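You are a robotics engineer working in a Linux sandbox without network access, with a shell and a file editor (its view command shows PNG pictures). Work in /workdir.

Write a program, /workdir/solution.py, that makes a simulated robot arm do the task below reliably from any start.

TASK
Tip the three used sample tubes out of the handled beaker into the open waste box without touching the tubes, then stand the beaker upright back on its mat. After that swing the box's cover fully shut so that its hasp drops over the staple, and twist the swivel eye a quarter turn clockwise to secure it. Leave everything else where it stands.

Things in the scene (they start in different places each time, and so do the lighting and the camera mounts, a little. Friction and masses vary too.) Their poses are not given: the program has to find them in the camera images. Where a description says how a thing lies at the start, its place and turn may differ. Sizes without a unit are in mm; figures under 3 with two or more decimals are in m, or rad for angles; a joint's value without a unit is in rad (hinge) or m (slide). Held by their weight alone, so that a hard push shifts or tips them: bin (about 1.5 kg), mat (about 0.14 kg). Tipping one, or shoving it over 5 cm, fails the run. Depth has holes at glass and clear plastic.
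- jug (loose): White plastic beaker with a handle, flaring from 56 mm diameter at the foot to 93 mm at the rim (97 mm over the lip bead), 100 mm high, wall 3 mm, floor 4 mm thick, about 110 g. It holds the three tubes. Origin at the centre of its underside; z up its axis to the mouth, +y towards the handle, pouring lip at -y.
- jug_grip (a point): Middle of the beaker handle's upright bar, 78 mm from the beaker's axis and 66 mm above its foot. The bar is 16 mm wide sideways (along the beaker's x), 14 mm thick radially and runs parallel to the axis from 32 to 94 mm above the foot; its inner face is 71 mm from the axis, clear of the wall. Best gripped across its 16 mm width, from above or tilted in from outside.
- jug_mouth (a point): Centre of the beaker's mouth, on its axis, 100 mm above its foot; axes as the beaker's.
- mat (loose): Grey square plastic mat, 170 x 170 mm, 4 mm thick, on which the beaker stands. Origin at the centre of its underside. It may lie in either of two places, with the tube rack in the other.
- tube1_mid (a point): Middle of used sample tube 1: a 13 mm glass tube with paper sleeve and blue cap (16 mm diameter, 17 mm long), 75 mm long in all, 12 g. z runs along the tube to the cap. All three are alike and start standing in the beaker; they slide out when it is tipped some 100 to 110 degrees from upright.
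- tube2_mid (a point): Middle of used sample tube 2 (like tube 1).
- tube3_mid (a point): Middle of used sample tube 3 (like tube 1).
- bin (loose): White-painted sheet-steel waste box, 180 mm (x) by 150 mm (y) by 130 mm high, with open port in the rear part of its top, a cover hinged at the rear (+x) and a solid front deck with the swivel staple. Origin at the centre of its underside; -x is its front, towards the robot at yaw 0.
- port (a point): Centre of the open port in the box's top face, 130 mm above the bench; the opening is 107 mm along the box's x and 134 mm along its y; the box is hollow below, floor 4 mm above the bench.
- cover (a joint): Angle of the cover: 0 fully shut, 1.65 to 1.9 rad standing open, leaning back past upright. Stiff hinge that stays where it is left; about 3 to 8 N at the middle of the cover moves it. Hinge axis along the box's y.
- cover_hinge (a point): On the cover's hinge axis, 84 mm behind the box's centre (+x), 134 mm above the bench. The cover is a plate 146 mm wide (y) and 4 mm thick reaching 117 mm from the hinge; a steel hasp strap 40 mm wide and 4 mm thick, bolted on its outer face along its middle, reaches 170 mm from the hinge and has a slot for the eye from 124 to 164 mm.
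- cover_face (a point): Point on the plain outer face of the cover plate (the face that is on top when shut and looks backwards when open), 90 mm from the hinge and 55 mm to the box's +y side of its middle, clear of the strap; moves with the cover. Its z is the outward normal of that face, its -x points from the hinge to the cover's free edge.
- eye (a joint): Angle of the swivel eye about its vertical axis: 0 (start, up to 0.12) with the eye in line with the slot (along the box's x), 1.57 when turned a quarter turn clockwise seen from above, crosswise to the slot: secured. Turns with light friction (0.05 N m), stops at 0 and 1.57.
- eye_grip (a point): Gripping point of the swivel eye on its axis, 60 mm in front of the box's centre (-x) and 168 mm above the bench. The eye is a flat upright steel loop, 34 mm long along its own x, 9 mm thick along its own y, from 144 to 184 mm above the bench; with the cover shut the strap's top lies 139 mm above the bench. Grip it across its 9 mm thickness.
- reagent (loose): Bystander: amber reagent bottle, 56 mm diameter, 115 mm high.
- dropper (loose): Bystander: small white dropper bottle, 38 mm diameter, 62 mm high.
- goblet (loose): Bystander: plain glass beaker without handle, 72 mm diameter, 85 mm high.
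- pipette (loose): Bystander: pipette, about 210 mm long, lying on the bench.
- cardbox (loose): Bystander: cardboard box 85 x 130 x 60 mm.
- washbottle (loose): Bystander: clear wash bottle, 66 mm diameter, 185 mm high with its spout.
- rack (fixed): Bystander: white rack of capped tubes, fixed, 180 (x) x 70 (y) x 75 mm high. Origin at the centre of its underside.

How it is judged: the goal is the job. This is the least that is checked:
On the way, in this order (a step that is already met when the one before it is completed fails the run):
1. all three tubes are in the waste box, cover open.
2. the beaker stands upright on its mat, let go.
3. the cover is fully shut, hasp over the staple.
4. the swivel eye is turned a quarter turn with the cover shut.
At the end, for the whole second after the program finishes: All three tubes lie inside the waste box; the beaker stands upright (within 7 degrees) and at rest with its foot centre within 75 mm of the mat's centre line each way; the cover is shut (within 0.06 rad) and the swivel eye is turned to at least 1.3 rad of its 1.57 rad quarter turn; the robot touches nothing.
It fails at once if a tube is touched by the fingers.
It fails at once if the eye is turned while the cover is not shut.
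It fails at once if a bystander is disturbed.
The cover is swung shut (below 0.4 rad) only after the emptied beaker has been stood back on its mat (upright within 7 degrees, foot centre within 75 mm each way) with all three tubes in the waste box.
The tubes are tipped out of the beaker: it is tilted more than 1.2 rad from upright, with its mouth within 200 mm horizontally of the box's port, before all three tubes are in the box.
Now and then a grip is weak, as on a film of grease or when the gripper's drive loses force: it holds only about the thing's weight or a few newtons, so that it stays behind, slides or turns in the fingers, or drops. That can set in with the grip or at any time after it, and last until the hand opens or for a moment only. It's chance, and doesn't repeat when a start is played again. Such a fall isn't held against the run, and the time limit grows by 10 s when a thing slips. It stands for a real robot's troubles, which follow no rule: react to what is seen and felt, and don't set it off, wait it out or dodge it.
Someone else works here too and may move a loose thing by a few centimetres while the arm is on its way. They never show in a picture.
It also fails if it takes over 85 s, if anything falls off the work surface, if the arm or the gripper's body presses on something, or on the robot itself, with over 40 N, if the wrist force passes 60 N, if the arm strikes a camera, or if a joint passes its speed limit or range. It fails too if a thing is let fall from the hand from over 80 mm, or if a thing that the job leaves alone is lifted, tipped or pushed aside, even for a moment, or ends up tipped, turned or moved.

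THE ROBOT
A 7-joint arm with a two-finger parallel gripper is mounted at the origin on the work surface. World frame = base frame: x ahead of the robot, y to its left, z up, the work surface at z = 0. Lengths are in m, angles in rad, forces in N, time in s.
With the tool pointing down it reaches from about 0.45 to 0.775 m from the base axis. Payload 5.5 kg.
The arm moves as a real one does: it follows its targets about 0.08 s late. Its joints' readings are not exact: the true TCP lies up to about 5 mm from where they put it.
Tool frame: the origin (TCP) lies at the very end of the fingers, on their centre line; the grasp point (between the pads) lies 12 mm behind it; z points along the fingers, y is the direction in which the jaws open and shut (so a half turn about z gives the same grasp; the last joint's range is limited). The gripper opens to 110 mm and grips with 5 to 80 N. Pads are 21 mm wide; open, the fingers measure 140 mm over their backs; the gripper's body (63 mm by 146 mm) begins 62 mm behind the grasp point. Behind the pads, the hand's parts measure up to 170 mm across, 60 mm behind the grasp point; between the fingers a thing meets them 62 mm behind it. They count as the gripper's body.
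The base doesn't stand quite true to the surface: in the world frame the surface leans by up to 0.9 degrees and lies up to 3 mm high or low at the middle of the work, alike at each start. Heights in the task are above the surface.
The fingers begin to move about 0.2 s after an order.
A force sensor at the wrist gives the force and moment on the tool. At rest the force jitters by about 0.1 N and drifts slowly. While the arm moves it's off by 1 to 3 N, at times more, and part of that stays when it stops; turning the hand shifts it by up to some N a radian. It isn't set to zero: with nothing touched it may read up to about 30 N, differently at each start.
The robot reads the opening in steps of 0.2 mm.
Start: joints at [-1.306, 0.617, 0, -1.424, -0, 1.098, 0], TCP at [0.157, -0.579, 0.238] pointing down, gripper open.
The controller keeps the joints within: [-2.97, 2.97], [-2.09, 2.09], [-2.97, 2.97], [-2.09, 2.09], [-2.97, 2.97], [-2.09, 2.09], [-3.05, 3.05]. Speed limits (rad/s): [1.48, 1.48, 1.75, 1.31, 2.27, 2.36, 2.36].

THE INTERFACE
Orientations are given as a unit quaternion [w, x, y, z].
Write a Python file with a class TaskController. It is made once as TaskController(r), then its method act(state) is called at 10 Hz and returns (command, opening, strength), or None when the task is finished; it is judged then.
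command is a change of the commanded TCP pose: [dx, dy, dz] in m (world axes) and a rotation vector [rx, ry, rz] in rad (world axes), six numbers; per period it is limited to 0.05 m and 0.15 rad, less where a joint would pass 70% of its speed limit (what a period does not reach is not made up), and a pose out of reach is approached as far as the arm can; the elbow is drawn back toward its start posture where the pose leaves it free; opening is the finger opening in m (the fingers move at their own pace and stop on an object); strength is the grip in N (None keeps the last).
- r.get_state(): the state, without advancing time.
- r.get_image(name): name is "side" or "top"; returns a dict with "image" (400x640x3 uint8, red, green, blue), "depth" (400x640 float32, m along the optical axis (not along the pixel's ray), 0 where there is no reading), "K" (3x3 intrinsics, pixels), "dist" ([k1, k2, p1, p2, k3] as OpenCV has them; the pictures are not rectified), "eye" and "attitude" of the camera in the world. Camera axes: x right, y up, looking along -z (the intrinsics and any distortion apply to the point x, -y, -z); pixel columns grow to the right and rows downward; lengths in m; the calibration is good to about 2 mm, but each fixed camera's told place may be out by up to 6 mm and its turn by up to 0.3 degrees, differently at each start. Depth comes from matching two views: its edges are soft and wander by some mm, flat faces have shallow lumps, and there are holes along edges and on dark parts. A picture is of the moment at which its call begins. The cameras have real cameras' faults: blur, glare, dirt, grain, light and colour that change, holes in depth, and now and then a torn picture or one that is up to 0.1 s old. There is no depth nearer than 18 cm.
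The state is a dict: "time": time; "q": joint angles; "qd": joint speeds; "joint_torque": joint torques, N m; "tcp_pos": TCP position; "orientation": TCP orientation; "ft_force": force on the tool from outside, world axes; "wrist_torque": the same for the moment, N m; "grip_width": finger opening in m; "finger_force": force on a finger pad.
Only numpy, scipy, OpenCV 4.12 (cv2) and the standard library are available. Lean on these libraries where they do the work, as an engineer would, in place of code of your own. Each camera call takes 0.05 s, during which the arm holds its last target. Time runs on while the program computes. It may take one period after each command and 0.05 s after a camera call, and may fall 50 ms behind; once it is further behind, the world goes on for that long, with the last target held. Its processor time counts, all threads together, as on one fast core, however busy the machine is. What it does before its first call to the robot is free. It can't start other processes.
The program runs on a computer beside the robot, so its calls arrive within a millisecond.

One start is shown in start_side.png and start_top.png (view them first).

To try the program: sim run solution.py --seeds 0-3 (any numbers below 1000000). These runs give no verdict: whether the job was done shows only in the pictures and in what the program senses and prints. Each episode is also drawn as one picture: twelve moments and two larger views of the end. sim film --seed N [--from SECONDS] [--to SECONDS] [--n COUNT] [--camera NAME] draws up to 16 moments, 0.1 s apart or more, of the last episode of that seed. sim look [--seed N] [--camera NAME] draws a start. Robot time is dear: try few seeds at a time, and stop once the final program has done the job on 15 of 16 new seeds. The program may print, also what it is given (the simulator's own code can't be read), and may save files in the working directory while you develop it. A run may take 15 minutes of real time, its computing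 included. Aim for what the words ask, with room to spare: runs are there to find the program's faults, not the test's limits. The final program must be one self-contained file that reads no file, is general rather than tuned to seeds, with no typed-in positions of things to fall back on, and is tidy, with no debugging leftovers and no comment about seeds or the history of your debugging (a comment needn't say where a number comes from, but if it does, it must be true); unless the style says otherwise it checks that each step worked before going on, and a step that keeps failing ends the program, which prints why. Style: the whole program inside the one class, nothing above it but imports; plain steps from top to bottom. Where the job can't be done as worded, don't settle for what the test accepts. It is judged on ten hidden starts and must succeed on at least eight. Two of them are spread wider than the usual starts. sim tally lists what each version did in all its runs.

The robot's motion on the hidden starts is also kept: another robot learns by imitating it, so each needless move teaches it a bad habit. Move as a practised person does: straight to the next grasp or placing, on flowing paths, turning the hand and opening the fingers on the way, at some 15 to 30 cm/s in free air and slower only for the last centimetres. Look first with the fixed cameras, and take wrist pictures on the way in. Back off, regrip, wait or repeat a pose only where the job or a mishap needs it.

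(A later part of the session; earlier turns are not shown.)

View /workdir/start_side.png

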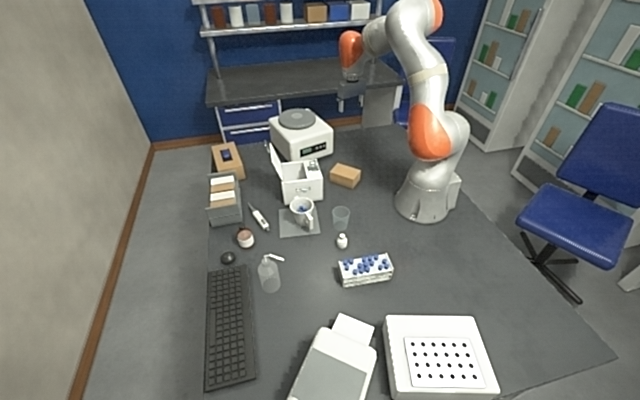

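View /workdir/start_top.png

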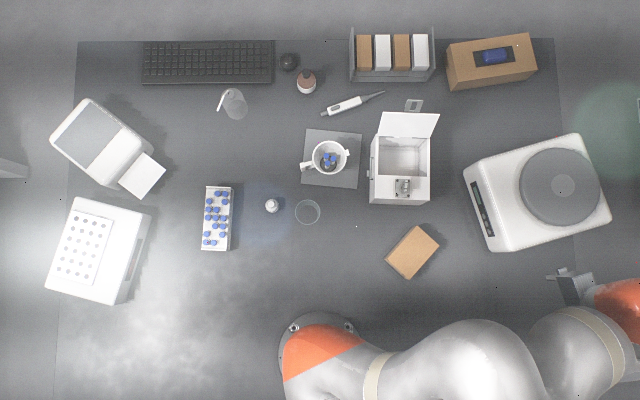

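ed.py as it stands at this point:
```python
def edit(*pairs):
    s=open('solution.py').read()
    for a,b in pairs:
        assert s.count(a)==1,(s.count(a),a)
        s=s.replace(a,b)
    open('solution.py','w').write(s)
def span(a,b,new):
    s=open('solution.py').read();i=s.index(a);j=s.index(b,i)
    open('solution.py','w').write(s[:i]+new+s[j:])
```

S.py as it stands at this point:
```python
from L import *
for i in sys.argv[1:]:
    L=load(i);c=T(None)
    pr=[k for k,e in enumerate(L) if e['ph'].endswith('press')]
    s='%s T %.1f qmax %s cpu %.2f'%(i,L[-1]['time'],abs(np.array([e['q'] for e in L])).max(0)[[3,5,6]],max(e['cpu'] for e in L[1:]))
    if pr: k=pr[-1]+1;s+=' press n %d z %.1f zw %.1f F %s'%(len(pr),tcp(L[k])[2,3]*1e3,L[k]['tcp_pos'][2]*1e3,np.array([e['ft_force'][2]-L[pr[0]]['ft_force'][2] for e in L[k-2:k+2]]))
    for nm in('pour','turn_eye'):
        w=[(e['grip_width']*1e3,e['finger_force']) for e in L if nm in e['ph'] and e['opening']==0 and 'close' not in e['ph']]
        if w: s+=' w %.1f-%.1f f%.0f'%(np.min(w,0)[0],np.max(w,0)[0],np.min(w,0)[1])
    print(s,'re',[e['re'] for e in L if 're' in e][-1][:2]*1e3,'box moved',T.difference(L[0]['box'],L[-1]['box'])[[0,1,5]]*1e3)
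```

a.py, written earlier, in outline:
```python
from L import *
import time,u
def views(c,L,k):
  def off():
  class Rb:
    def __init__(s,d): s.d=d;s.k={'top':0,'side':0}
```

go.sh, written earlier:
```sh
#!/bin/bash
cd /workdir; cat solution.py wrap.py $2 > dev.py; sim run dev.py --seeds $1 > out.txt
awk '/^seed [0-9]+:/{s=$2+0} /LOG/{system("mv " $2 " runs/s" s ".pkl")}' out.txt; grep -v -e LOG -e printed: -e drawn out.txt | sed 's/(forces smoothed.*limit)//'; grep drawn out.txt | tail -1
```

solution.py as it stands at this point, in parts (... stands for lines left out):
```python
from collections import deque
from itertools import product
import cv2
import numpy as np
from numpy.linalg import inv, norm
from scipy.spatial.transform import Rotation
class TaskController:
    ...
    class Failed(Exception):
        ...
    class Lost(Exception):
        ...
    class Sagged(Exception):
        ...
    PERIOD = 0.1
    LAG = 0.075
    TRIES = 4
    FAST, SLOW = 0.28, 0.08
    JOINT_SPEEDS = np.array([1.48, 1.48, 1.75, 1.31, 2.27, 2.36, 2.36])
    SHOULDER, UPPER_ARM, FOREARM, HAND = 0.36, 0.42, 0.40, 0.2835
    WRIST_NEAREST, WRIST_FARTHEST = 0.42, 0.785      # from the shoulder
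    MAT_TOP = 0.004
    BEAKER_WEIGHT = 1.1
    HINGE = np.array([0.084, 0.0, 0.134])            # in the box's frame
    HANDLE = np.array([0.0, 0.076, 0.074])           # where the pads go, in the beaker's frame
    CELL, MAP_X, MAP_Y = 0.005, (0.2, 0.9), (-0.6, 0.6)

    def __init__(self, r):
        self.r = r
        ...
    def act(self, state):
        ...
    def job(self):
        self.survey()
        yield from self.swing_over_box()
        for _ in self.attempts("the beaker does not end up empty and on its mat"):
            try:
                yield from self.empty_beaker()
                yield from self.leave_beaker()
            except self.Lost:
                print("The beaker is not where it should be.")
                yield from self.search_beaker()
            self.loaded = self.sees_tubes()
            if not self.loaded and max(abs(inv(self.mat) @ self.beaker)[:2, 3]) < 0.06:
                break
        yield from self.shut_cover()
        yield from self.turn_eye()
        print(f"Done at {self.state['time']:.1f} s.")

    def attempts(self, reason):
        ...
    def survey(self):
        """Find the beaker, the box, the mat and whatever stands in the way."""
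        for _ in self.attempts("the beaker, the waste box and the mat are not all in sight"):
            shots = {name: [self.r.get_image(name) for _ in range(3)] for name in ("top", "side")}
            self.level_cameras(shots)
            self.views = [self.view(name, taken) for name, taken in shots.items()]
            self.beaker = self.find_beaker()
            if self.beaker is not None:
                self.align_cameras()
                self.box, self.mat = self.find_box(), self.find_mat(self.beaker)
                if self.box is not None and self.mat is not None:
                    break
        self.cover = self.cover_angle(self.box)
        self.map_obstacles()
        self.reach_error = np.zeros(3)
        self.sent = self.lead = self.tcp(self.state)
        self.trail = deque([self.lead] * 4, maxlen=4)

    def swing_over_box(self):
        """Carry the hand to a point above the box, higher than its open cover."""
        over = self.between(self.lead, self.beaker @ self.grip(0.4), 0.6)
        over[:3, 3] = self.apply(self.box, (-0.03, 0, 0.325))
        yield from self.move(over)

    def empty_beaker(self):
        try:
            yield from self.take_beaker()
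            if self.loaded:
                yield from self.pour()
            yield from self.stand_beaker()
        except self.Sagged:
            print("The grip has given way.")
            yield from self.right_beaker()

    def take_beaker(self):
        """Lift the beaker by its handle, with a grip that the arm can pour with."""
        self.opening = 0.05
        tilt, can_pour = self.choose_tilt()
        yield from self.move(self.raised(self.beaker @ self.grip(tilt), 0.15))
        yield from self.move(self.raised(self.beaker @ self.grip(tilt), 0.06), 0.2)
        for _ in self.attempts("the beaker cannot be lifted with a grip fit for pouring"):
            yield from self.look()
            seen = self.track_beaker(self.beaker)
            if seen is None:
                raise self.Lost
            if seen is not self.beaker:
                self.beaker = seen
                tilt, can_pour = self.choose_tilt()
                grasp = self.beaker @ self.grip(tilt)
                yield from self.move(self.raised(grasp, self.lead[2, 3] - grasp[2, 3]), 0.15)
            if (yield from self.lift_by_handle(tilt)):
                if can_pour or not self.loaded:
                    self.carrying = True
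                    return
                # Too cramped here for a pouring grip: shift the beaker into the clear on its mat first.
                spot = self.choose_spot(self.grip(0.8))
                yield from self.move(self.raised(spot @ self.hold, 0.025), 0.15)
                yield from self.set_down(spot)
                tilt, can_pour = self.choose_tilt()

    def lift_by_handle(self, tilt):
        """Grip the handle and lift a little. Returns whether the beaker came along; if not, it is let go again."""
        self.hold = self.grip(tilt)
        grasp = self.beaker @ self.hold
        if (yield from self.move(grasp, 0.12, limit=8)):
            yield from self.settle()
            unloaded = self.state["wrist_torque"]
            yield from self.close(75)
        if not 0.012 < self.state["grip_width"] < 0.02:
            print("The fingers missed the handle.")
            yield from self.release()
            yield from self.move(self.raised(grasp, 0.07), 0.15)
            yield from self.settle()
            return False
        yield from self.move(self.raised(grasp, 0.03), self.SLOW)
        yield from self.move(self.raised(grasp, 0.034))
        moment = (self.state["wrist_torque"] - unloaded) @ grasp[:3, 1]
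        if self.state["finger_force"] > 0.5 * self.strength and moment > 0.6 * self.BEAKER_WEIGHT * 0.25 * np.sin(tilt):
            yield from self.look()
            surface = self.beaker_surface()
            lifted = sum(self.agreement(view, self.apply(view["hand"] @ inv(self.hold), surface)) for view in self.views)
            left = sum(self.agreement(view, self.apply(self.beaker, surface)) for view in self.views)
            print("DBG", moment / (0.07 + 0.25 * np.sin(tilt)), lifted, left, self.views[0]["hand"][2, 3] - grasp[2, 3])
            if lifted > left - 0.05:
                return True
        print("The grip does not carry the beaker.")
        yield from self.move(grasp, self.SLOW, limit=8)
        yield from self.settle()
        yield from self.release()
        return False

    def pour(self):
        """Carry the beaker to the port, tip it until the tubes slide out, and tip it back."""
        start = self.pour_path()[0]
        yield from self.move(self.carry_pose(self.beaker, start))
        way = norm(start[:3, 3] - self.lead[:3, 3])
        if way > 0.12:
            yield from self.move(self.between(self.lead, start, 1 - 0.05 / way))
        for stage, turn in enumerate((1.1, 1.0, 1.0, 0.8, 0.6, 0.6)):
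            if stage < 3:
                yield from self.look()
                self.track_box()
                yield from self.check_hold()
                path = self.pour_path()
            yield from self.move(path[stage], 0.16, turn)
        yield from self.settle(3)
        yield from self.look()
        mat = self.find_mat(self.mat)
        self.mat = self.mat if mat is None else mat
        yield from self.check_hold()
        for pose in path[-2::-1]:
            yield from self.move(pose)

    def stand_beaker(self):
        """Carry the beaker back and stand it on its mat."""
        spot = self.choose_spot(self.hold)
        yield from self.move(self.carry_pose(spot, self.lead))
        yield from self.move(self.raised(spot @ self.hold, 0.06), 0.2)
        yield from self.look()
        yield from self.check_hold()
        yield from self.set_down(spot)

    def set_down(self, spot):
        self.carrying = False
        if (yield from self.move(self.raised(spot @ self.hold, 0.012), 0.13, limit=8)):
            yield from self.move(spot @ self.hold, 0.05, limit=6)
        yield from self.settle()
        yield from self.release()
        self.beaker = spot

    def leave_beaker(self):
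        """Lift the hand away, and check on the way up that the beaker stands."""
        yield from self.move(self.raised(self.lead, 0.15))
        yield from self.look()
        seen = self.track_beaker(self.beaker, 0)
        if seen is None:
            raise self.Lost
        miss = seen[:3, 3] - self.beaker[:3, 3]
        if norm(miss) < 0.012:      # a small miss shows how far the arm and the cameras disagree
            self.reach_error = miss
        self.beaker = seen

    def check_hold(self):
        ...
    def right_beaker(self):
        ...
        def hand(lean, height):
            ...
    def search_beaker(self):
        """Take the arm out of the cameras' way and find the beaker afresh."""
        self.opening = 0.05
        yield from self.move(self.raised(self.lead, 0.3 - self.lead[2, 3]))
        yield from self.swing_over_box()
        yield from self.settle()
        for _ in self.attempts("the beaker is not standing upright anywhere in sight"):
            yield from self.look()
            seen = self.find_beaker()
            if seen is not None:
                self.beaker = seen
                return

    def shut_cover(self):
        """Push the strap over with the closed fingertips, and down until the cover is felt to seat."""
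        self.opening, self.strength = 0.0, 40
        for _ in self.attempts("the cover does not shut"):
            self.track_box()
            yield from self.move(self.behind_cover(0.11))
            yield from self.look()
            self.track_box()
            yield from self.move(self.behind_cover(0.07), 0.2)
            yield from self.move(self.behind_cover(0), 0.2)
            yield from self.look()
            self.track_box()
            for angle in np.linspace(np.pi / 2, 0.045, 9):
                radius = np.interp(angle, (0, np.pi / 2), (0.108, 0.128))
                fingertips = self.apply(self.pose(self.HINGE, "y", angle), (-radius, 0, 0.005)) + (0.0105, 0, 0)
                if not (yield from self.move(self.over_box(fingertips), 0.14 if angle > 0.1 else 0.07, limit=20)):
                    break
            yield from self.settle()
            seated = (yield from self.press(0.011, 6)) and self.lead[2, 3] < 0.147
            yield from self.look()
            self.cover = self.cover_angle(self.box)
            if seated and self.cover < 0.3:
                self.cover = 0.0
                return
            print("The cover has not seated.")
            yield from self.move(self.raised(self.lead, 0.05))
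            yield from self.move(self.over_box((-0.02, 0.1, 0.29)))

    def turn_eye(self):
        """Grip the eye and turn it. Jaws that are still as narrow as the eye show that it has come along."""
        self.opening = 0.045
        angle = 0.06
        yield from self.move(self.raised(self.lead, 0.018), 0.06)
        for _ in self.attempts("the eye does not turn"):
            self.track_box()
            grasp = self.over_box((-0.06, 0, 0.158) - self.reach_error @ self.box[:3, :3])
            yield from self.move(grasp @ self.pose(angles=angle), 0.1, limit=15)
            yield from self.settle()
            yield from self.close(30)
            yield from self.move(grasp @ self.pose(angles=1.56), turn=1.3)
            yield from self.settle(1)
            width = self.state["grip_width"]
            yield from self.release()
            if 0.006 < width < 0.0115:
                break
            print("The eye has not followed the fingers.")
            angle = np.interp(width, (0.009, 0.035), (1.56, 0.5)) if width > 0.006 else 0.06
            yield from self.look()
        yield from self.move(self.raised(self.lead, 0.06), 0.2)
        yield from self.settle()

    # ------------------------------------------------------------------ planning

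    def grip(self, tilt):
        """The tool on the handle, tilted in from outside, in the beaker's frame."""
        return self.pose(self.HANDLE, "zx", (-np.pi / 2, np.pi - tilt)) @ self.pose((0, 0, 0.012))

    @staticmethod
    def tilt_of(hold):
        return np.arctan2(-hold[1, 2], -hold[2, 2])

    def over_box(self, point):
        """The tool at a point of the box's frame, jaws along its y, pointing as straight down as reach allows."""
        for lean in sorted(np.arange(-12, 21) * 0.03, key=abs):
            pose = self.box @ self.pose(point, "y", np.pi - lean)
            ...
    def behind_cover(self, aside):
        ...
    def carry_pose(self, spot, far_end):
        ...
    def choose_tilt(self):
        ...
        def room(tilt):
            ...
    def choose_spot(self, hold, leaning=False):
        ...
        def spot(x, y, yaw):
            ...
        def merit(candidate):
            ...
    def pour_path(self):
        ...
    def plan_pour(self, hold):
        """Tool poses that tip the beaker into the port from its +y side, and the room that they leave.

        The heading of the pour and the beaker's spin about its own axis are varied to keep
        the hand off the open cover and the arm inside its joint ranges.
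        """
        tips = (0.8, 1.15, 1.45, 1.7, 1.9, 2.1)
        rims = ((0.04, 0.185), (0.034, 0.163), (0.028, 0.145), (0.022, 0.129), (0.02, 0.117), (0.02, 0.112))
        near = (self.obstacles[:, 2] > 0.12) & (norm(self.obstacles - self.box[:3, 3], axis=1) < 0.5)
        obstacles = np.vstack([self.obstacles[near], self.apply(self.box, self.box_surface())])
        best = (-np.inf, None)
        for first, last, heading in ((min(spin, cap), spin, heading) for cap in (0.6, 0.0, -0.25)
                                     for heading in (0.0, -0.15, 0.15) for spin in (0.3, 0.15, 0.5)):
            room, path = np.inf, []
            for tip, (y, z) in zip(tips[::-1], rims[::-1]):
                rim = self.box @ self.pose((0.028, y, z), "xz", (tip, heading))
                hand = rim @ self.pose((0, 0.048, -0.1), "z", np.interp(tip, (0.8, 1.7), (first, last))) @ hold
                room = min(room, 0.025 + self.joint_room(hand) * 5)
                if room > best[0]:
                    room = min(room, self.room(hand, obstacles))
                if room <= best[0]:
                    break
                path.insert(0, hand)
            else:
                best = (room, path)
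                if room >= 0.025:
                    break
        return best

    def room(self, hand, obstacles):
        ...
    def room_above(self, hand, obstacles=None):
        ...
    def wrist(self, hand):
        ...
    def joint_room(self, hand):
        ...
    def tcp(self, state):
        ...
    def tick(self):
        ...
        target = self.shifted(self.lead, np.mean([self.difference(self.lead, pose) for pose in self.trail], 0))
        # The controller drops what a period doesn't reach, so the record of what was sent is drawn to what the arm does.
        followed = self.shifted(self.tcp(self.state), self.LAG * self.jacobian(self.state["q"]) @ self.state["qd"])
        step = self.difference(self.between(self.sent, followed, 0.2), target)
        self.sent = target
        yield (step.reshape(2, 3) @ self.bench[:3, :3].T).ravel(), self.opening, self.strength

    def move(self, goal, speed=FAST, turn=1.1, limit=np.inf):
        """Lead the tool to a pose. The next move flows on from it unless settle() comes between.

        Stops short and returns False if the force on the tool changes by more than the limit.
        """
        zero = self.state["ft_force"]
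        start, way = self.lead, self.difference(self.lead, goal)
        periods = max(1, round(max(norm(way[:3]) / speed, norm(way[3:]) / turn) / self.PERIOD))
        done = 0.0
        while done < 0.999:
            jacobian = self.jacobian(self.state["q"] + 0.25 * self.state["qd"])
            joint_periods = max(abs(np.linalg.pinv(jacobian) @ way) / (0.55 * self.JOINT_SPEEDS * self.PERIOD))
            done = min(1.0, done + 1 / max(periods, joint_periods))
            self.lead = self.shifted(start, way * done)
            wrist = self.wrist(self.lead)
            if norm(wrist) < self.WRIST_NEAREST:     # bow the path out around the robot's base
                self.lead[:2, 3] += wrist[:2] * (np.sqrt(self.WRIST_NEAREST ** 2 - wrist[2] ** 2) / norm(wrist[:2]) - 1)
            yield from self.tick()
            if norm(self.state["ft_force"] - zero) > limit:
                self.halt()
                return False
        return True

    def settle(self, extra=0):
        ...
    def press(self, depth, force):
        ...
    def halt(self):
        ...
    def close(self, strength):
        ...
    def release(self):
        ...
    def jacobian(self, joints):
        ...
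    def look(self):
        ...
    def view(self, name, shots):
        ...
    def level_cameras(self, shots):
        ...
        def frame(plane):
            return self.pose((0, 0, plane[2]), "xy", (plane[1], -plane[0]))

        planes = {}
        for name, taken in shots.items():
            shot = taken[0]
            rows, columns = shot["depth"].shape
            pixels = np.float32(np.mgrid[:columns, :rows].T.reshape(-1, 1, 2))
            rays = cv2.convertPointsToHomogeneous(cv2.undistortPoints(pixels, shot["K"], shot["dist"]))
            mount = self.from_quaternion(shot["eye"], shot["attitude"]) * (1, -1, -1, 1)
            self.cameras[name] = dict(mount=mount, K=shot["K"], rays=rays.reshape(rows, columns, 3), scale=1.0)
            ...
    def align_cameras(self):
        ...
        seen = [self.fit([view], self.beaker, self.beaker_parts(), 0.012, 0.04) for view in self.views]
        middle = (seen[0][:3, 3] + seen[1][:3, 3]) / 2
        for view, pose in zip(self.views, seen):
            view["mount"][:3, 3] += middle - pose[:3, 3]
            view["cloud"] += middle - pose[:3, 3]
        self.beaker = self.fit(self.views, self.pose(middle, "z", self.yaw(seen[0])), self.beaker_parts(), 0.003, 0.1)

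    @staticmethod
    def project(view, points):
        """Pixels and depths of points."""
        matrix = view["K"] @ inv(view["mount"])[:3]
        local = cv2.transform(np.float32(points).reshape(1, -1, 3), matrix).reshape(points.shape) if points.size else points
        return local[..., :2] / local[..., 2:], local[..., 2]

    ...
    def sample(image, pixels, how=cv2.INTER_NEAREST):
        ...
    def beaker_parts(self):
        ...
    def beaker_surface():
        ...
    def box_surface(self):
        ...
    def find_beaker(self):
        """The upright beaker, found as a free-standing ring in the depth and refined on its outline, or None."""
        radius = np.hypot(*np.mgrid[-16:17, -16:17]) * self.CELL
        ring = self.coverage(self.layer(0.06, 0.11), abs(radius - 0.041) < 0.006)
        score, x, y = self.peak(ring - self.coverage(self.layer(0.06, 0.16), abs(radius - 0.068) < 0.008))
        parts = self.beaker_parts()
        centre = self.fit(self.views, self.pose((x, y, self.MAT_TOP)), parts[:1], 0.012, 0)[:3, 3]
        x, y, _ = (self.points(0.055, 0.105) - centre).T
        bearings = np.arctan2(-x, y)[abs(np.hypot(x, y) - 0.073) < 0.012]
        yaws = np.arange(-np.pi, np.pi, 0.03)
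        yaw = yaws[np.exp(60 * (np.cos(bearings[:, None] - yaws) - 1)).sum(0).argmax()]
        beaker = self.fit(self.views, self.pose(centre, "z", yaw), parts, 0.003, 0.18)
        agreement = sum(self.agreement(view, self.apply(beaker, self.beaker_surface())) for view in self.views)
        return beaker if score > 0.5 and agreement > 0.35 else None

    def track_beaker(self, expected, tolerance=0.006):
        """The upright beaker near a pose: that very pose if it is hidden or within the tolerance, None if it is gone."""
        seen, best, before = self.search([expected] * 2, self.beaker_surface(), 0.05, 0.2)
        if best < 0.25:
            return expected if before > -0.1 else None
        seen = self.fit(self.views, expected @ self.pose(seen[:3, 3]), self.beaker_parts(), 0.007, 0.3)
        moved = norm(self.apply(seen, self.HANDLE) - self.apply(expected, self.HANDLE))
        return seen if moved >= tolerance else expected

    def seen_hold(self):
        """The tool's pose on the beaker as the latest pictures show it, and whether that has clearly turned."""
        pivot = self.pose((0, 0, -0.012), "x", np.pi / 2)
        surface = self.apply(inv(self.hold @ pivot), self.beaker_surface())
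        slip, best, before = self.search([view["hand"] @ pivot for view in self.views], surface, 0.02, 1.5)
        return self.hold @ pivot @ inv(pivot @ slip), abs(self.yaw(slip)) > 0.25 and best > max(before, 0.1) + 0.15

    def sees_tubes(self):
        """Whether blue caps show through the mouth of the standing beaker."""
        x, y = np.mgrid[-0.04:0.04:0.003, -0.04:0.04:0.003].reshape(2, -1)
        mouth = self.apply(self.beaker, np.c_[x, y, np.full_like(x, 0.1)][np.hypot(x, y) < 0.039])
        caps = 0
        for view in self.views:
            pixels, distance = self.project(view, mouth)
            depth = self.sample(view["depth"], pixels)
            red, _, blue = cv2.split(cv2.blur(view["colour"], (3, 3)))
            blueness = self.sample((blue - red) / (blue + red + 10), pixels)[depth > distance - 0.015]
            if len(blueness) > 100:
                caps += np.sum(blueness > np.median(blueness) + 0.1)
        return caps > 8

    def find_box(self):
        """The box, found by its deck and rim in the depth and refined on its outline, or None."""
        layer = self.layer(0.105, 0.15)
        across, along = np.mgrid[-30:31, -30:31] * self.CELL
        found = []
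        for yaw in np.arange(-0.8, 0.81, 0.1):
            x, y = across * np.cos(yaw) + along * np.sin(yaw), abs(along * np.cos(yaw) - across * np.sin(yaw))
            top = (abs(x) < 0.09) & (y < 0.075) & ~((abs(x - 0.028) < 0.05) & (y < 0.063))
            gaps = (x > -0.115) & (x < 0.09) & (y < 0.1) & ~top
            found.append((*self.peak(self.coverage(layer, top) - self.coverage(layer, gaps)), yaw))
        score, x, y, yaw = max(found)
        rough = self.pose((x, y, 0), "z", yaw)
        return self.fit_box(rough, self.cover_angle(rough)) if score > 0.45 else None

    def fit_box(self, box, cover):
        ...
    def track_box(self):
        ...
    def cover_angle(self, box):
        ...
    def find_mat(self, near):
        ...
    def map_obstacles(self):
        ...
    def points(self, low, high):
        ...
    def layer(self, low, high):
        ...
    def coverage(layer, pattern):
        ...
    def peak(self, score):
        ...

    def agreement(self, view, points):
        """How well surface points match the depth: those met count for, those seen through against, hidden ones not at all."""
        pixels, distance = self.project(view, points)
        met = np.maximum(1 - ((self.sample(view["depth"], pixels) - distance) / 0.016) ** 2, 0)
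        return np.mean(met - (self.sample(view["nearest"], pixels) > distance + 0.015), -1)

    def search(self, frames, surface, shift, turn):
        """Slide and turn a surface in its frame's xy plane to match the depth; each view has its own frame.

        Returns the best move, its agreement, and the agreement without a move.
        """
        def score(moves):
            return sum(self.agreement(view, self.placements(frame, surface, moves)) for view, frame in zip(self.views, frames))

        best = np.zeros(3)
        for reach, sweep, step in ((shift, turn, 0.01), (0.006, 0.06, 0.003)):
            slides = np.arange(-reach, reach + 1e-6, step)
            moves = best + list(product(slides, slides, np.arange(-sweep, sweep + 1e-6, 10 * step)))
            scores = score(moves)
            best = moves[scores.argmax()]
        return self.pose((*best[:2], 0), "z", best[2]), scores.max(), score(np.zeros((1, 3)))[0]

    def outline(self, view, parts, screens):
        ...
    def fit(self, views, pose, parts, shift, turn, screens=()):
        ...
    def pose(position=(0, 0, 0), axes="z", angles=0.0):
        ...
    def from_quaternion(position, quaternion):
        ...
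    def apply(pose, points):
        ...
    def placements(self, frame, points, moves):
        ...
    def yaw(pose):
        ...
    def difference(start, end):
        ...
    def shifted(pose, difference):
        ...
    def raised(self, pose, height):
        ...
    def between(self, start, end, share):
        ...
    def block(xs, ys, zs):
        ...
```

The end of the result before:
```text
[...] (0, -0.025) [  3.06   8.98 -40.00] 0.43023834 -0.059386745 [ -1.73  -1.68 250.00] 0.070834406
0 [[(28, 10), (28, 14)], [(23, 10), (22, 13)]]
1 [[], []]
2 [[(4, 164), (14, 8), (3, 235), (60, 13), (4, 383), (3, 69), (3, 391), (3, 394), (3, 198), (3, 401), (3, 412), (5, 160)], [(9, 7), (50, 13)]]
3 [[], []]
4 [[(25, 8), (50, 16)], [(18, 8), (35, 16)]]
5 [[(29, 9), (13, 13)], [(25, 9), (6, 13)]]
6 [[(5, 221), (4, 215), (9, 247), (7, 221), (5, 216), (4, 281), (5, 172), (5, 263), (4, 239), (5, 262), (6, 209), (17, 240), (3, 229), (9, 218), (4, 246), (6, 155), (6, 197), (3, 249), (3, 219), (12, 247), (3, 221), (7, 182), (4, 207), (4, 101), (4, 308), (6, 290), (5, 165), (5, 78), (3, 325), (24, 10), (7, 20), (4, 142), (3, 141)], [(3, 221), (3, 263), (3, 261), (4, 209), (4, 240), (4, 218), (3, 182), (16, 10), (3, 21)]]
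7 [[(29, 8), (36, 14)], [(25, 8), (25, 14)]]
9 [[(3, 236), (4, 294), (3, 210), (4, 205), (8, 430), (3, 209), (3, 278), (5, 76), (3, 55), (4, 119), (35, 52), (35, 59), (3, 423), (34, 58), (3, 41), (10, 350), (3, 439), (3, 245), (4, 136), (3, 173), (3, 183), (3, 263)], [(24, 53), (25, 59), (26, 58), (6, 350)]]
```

```bash
cd /workdir; python3 - <<'E'
from ed import *
span("    def track_beaker(","    def seen_hold(",'''    def track_beaker(self, tolerance):
        """The standing beaker in the latest pictures.

        That is self.beaker itself unless it is seen to have moved, and None if it has but can't be placed.
        """
        top, surface = self.views[0], self.beaker_surface()
        shift, best, before = self.search([self.beaker] * 2, surface, 0.05, 0.2)
        pixels, distance = self.project(top, self.apply(self.beaker @ shift, surface))
        depth = self.sample(top["depth"], pixels)
        if np.mean((depth > 0) & (depth < distance - 0.11)) > 0.15:     # the arm hides it from above
            unmoved = norm(shift[:2, 3]) < 0.012 or best < before + 0.15
            return self.beaker if unmoved and before > -0.1 else None
        if best < 0.25:
            return None
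        seen = self.fit(self.views, self.beaker @ self.pose(shift[:3, 3]), self.beaker_parts(), 0.007, 0.3)
        moved = norm(self.apply(seen, self.HANDLE) - self.apply(self.beaker, self.HANDLE))
        if moved < tolerance:
            return self.beaker
        if self.support(seen, surface) > best - 0.2:
            return seen
        return self.beaker if before > best - 0.2 else None

''')
span("    def sees_tubes(","    def find_box(",'''    @staticmethod
    def blueness(view):
        red, _, blue = cv2.split(cv2.blur(view["colour"], (3, 3)))
        return (blue - red) / (blue + red + 10)

    def sees_tubes(self):
        """Whether blue caps show through the mouth of the standing beaker."""
        x, y = np.mgrid[-0.04:0.04:0.003, -0.04:0.04:0.003].reshape(2, -1)
        mouth = self.apply(self.beaker, np.c_[x, y, np.full_like(x, 0.1)][np.hypot(x, y) < 0.039])
        caps = []
        for view in self.views:
            pixels, distance = self.project(view, mouth)
            blueness = self.sample(self.blueness(view), pixels)[self.sample(view["depth"], pixels) > distance - 0.015]
            if len(blueness) > 0.4 * len(mouth):
                caps.append(np.sum(blueness > np.median(blueness) + 0.1))
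        return sum(caps) > 10 if caps else self.loaded

    def sees_spill(self):
        """Whether a blue cap has appeared around the box or the mat, outside the port and the beaker."""
        def spots(view):
            blueness = self.blueness(view)
            return blueness - np.maximum(cv2.blur(blueness, (21, 21)), np.median(blueness[::4, ::4]))

        now, first = self.views[0], self.first_view
        area = np.zeros(now["depth"].shape, np.uint8)
        around = self.block((-150, 150), (-150, 150), (0,))
        for value, corners in ((1, np.vstack([self.apply(self.box, around), self.apply(self.mat, around)])),
                               (0, self.apply(self.box, self.block((-32, 88), (-73, 73), (130,)))),
                               (0, self.apply(self.beaker, self.beaker_parts()[0]))):
            cv2.fillConvexPoly(area, np.int32(cv2.convexHull(self.project(now, corners)[0])), value)
        arm = cv2.dilate(np.uint8((now["depth"] > 0) & (now["depth"] < first["depth"] - 0.05)), np.ones((15, 15)))
        new = (spots(now) > 0.12) & (cv2.dilate(spots(first), np.ones((9, 9))) < 0.05) & (arm == 0)
        return (cv2.connectedComponentsWithStats(area * new)[2][1:, cv2.CC_STAT_AREA] >= 12).any()

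''')
edit(("self.track_beaker(self.beaker)","self.track_beaker(0.006)"),("self.track_beaker(self.beaker, 0)","self.track_beaker(0)"),
("""        agreement = sum(self.agreement(view, self.apply(beaker, self.beaker_surface())) for view in self.views)
        return beaker if score > 0.5 and agreement > 0.35 else None""","""        return beaker if score > 0.5 and self.support(beaker, self.beaker_surface()) > 0.25 else None"""),
("""        pixels, distance = self.project(view, points)
        met""","""        pixels, distance = self.project(view, points)
        distance = distance + np.float32(view["bias"])
        met"""),
("scale=1.0)","scale=1.0, bias=0.0)"),
("    def search(self",'''    def support(self, pose, surface):
        """Both cameras' agreement with a surface at a pose."""
        return sum(self.agreement(view, self.apply(pose, surface)) for view in self.views)

    def search(self'''),
("sum(self.agreement(view, self.apply(self.beaker, surface)) for view in self.views)","self.support(self.beaker, surface)"),
("""    @staticmethod
    def project(""",'''    def measure_depth_bias(self):
        """Note by how much each camera's depth misses the beaker and the box as their outlines place them."""
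        surfaces = self.apply(self.beaker, self.beaker_surface()), self.apply(self.box, self.box_surface())
        for view, camera in zip(self.views, self.cameras.values()):
            camera["bias"] = max(np.arange(-0.014, 0.015, 0.002),
                                 key=lambda bias: sum(self.agreement(dict(view, bias=bias), points) for points in surfaces))

    @staticmethod
    def project('''),
("""        self.map_obstacles()
""","""        self.first_view = self.views[0]
        self.measure_depth_bias()
        self.map_obstacles()
"""),
("""        yield from self.shut_cover()
""","""        for _ in self.attempts("a tube lies outside the waste box and may not be touched"):
            if not self.sees_spill():
                break
            yield from self.look()
        yield from self.shut_cover()
"""),
("tips = (0.8,","tips = (0.35, 0.8,"),("rims = ((0.04, 0.185)","rims = ((0.055, 0.205), (0.04, 0.185)"),
("(1.1, 1.0, 1.0, 0.8, 0.6, 0.6)","(1.1, 1.1, 1.0, 1.0, 0.8, 0.6, 0.6)"),
("""        yield from self.settle(3)
        yield from self.look()
""","""        yield from self.settle(2)
        yield from self.look()
"""),
("""        yield from self.check_hold()
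        for pose in path[-2::-1]:""","""        yield from self.check_hold()
        self.loaded = False
        for pose in path[-2:0:-1]:"""),
("turn=1.1, limit=np.inf","turn=1.1, stop=False, limit=np.inf"),
("The next move flows on from it unless settle() comes between.","Unless it is to stop there, the next move flows on from it."),
("""        done = 0.0
        while done < 0.999:
""","""        done, ticks_left = 0.0, len(self.trail) if stop else 1
        while ticks_left:
"""),
("""            self.lead = self.shifted(start, way * done)
""","""            ticks_left -= done > 0.999
            self.lead = self.shifted(start, way * done)
"""),
("""0.12, limit=8)):
            yield from self.settle()
""","""0.12, stop=True, limit=7)):
"""),
("""0.07), 0.15)
            yield from self.settle()
""","""0.07), 0.15, stop=True)
"""),
("""self.SLOW, limit=8)
        yield from self.settle()
""","""self.SLOW, stop=True, limit=8)
"""),
("""0.05, limit=6)
        yield from self.settle()
""","""0.05, stop=True, limit=6)
"""),
("""0.06), 0.2)
        yield from self.settle()
""","""0.06), 0.2, stop=True)
"""),
("""0.1, limit=15)
            yield from self.settle()
            yield from self.close(30)
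            yield from self.move(grasp @ self.pose(angles=1.56), turn=1.3)
            yield from self.settle(1)
""","""0.1, stop=True, limit=15)
            zero = self.state["wrist_torque"]
            yield from self.close(18)
            yield from self.twist(1.57 - angle, zero)
"""),
("    def halt(",'''    def twist(self, angle, zero):
        """Turn about the tool's axis, giving way to the sideways push that the moment shows beyond its zero."""
        periods = int(angle / 0.12) + 1
        for period in range(periods + len(self.trail)):
            push = np.cross(self.state["wrist_torque"] - zero, (0, 0, -1)) / self.SENSOR_ARM
            self.lead = self.lead @ self.pose(angles=angle / periods if period < periods else 0.0)
            self.lead[:3, 3] += 0.0002 * np.clip(push - np.clip(push, -1, 1), -5, 5)
            yield from self.tick()

    def halt('''),
("    MAT_TOP = 0.004\n","    SENSOR_ARM = 0.25                                # lever from the pads to where the moment is taken\n    MAT_TOP = 0.004\n"),
("self.BEAKER_WEIGHT * 0.25 *","self.BEAKER_WEIGHT * self.SENSOR_ARM *"),
("if norm(miss) < 0.012:      #","if norm(miss) < 0.009:      #"),
("self.reach_error = miss\n","self.reach_error = seen[:3, 0] * (miss @ seen[:3, 0])\n"),
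("a small miss shows","a small miss across the jaws shows"),
("np.interp(angle, (0, np.pi / 2), (0.108, 0.128))","np.interp(angle, (0.3, np.pi / 2), (0.092, 0.128))"),
("np.pi / 2, 0.045, 9","np.pi / 2, 0.05, 9"),
('''    def swing_over_box(self):''','''    def swing_over_box(self, aside=0.0):'''),
("(-0.03, 0, 0.325)","(-0.03, aside, 0.325)"),
("""        yield from self.swing_over_box()
        yield from self.settle()""","""        yield from self.swing_over_box(-0.1)
        yield from self.settle()"""),
("0.3 - self.lead[2, 3]","0.32 - self.lead[2, 3]"),
)
E
./go.sh 8-13; python3 S.py 8 9 10 11 12 13; sim tally | tail -2
```

```text
seed 8: ran (33.11 s, 0.21 s of it while the program computed)
  peaks : {'wrist_N': 18.24, 'joint_speed': 0.58}; upsets: ['bin was moved 16 mm at 24.9 s']
    DBG 1.492171370263061 0.09236021 0.07525797 0.02047263162110237
    DBG 1.0851911477377645 0.6309129 0.4144259 0.020515034819480027
    Done at 31.8 s.
seed 9: ran (31.12 s, 0.23 s of it while the program computed)
  peaks : {'wrist_N': 20.5, 'joint_speed': 0.59}; upsets: ['bin was moved 22 mm at 23.0 s']
    DBG 1.2393724453563453 0.8010132 0.4206261 0.02049190769139428
    Done at 29.8 s.
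seed 10: ran (34.53 s, 0.23 s of it while the program computed)
  peaks : {'wrist_N': 25.47, 'joint_speed': 0.64}
    DBG 1.6458534640726434 0.17015955 0.12607373 0.02045225811071409
    DBG 1.0478994808618889 0.8228811 0.5421283 0.020506266855327526
    Done at 33.2 s.
seed 11: ran (28.32 s, 0.23 s of it while the program computed)
  peaks : {'wrist_N': 19.77, 'joint_speed': 0.61}
    DBG 1.1240537844292091 0.48767564 0.19946444 0.020484833749824682
    Done at 27.0 s.
seed 12: ran (30.62 s, 0.23 s of it while the program computed)
  peaks : {'wrist_N': 17.51, 'joint_speed': 0.59}
    DBG 1.1715963795638156 0.6439294 0.18760985 0.020476813168195496
    Done at 29.3 s.
seed 13: ran (31.64 s, 0.24 s of it while the program computed)
  peaks : {'wrist_N': 15.69, 'joint_speed': 0.59}; upsets: ['bin was moved 32 mm at 11.2 s']
    DBG 1.1348458748475865 0.9728254 0.29861784 0.020466719019905086
    Done at 30.3 s.
6 run
seed 13 drawn, picture: /workdir/pics/film_43_13.png
8 T 31.8 qmax [1.89 1.84 2.28] cpu 0.09 press n 18 z 137.9 zw 139.5 F [ 0.04  0.38 12.88 -1.35] w 14.9-15.2 f74 w 9.0-9.0 f18 re [0.00 0.00] box moved [-16.10  -3.51  20.00]
9 T 29.8 qmax [2.01 1.84 2.49] cpu 0.11 press n 16 z 138.7 zw 139.7 F [ 0.03  0.70 15.03  0.57] w 15.7-15.7 f75 w 9.0-9.0 f18 re [-0.41 -0.14] box moved [-17.91 -11.57  30.00]
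10 T 33.2 qmax [2.04 1.56 2.31] cpu 0.09 press n 16 z 138.7 zw 138.9 F [ 0.82  2.43 19.60  1.70] w 15.7-15.7 f75 w 9.0-9.0 f18 re [-0.61 -0.82] box moved [0.00 0.00 0.00]
11 T 27.0 qmax [2.01 1.71 2.40] cpu 0.10 press n 17 z 138.3 zw 139.8 F [ 0.12  0.05 13.94 -1.13] w 15.7-15.7 f75 w 9.0-9.0 f18 re [-5.84 -2.02] box moved [0.00 0.00 0.00]
12 T 29.3 qmax [1.89 1.68 2.33] cpu 0.11 press n 16 z 138.6 zw 139.1 F [ 0.52  0.75 12.65 -1.08] w 15.7-15.7 f75 w 9.0-9.0 f18 re [-3.23 -1.06] box moved [  0.19  -0.02 -13.33]
13 T 30.3 qmax [1.77 1.68 2.53] cpu 0.10 press n 15 z 139.0 zw 139.6 F [ 0.74  0.99 10.03 -0.62] w 15.7-15.7 f75 w 9.0-9.0 f18 re [-2.25 -0.74] box moved [-15.91 -25.87 -10.00]
version 9, dev.py: 6 runs, on seeds 8-13; peak wrist force 26 N, highest fall 69 mm, largest shift of a thing to be left alone 0 mm
The program as it stands hasn't run.
```

```bash
cd /workdir; cat > C.py <<'E'
from a import *
tiles=[];W=200
def crop(v,p,w):
    ctr=T.project(v,np.array([p]))[0][0];S=W/2/w
    im=cv2.warpAffine(v['colour'][...,::-1],np.float32([[S,0,W/2-S*ctr[0]],[0,S,W/2-S*ctr[1]]]),(W,W),flags=cv2.INTER_CUBIC)
    return cv2.normalize(im,None,0,255,cv2.NORM_MINMAX)
for i in sys.argv[1:]:
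    L=load(i);V=[e for e in L if 'views' in e];a=([e for e in V if e['ph'].startswith('shut')]+[V[-1]])[0];z=V[-1]
    p=([e for e in V if 'pour' in e['ph']] or [z])[-1]
    m=np.hstack([crop(p['views'][0],T.apply(p['box'],(.02,0,.16)),48),crop(a['views'][0],T.apply(a['box'],(.02,0,.1)),36),crop(z['views'][0],T.apply(z['mat'],(0,0,.03)),45),crop(z['views'][1],T.apply(z['box'],(0,0,.13)),28)]);cv2.putText(m,i,(3,20),0,.7,(0,0,255),2);tiles.append(m)
    F=np.array([e['ft_force'] for e in L]);M=np.array([e['wrist_torque'] for e in L]);s=i
    from scipy.ndimage import median_filter
    dF=norm(F-median_filter(F,(21,1)),axis=1)
    for nm in('swing','take','pour','stand','leave','shut_cover/move'):
        k=[k for k,e in enumerate(L) if nm in e['ph']]
        if k:s+=' %s %.1f'%(nm[:5],dF[k].max())
    k=[k for k,e in enumerate(L) if 'eye/close' in e['ph'] or 'twist' in e['ph']]
    if k: s+=' twist max %s end %s Mz %.2f'%(abs(F[k]-F[k[0]]).max(0),F[k[-1]+1]-F[k[0]],(M[k[-1]+2]-M[k[0]])[2])
    c=T(None);k=[k for k,e in enumerate(L) if 'views' in e and 'stand_beaker' in e['ph']]
    if k:
        views(c,L,k[0])
        for v in c.views:v['bias']=0
        J=c.views[0]['hand']@inv(L[k[0]]['hold']);f=c.fit(c.views[:1],J,c.beaker_parts(),.012,0);s+=' inhand %s tilt %.1f'%((inv(J)@f)[:2,3]*1e3,c.tilt_of(L[k[0]]['hold']))
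    print(s)
if len(tiles)%2: tiles.append(tiles[0]*0)
cv2.imwrite('m0.png',np.vstack([np.hstack(tiles[i:i+2]) for i in range(0,len(tiles),2)]))
E
python3 C.py 8 9 10 11 12 13
```

View /workdir/m0.png

```text
8 swing 1.6 take 2.7 pour 3.4 stand 2.8 leave 1.6 shut_ 4.0 twist max [ 6.83 20.77 13.22] end [-4.62  1.55  8.54] Mz 0.19 inhand [-10.67   4.67] tilt 0.8
9 swing 1.6 take 2.2 pour 2.5 stand 3.4 leave 1.9 shut_ 3.0 twist max [ 4.24  7.61 18.38] end [ 2.87  2.40 16.64] Mz 0.03 inhand [0.00 0.00] tilt 0.8
10 swing 1.9 take 17.1 pour 3.6 stand 2.7 leave 1.2 shut_ 2.8 twist max [ 8.82 19.61 10.27] end [-5.10 -0.78 14.64] Mz 0.09 inhand [-0.67  4.67] tilt 0.8
11 swing 1.8 take 3.5 pour 3.7 stand 2.6 leave 1.4 shut_ 4.1 twist max [5.24 2.87 8.34] end [ 0.01 -0.28  5.24] Mz 0.13 inhand [-5.33 -1.33] tilt 0.8
12 swing 2.2 take 2.6 pour 3.2 stand 3.2 leave 2.3 shut_ 4.1 twist max [ 2.86  4.79 14.04] end [-0.16  2.56 14.08] Mz -0.21 inhand [-4.00  0.67] tilt 0.8
13 swing 2.5 take 3.1 pour 11.8 stand 2.9 leave 1.9 shut_ 3.6 twist max [ 3.58  6.95 13.58] end [-2.04 -1.69 12.20] Mz -0.35 inhand [-2.00  0.67] tilt 0.8
```

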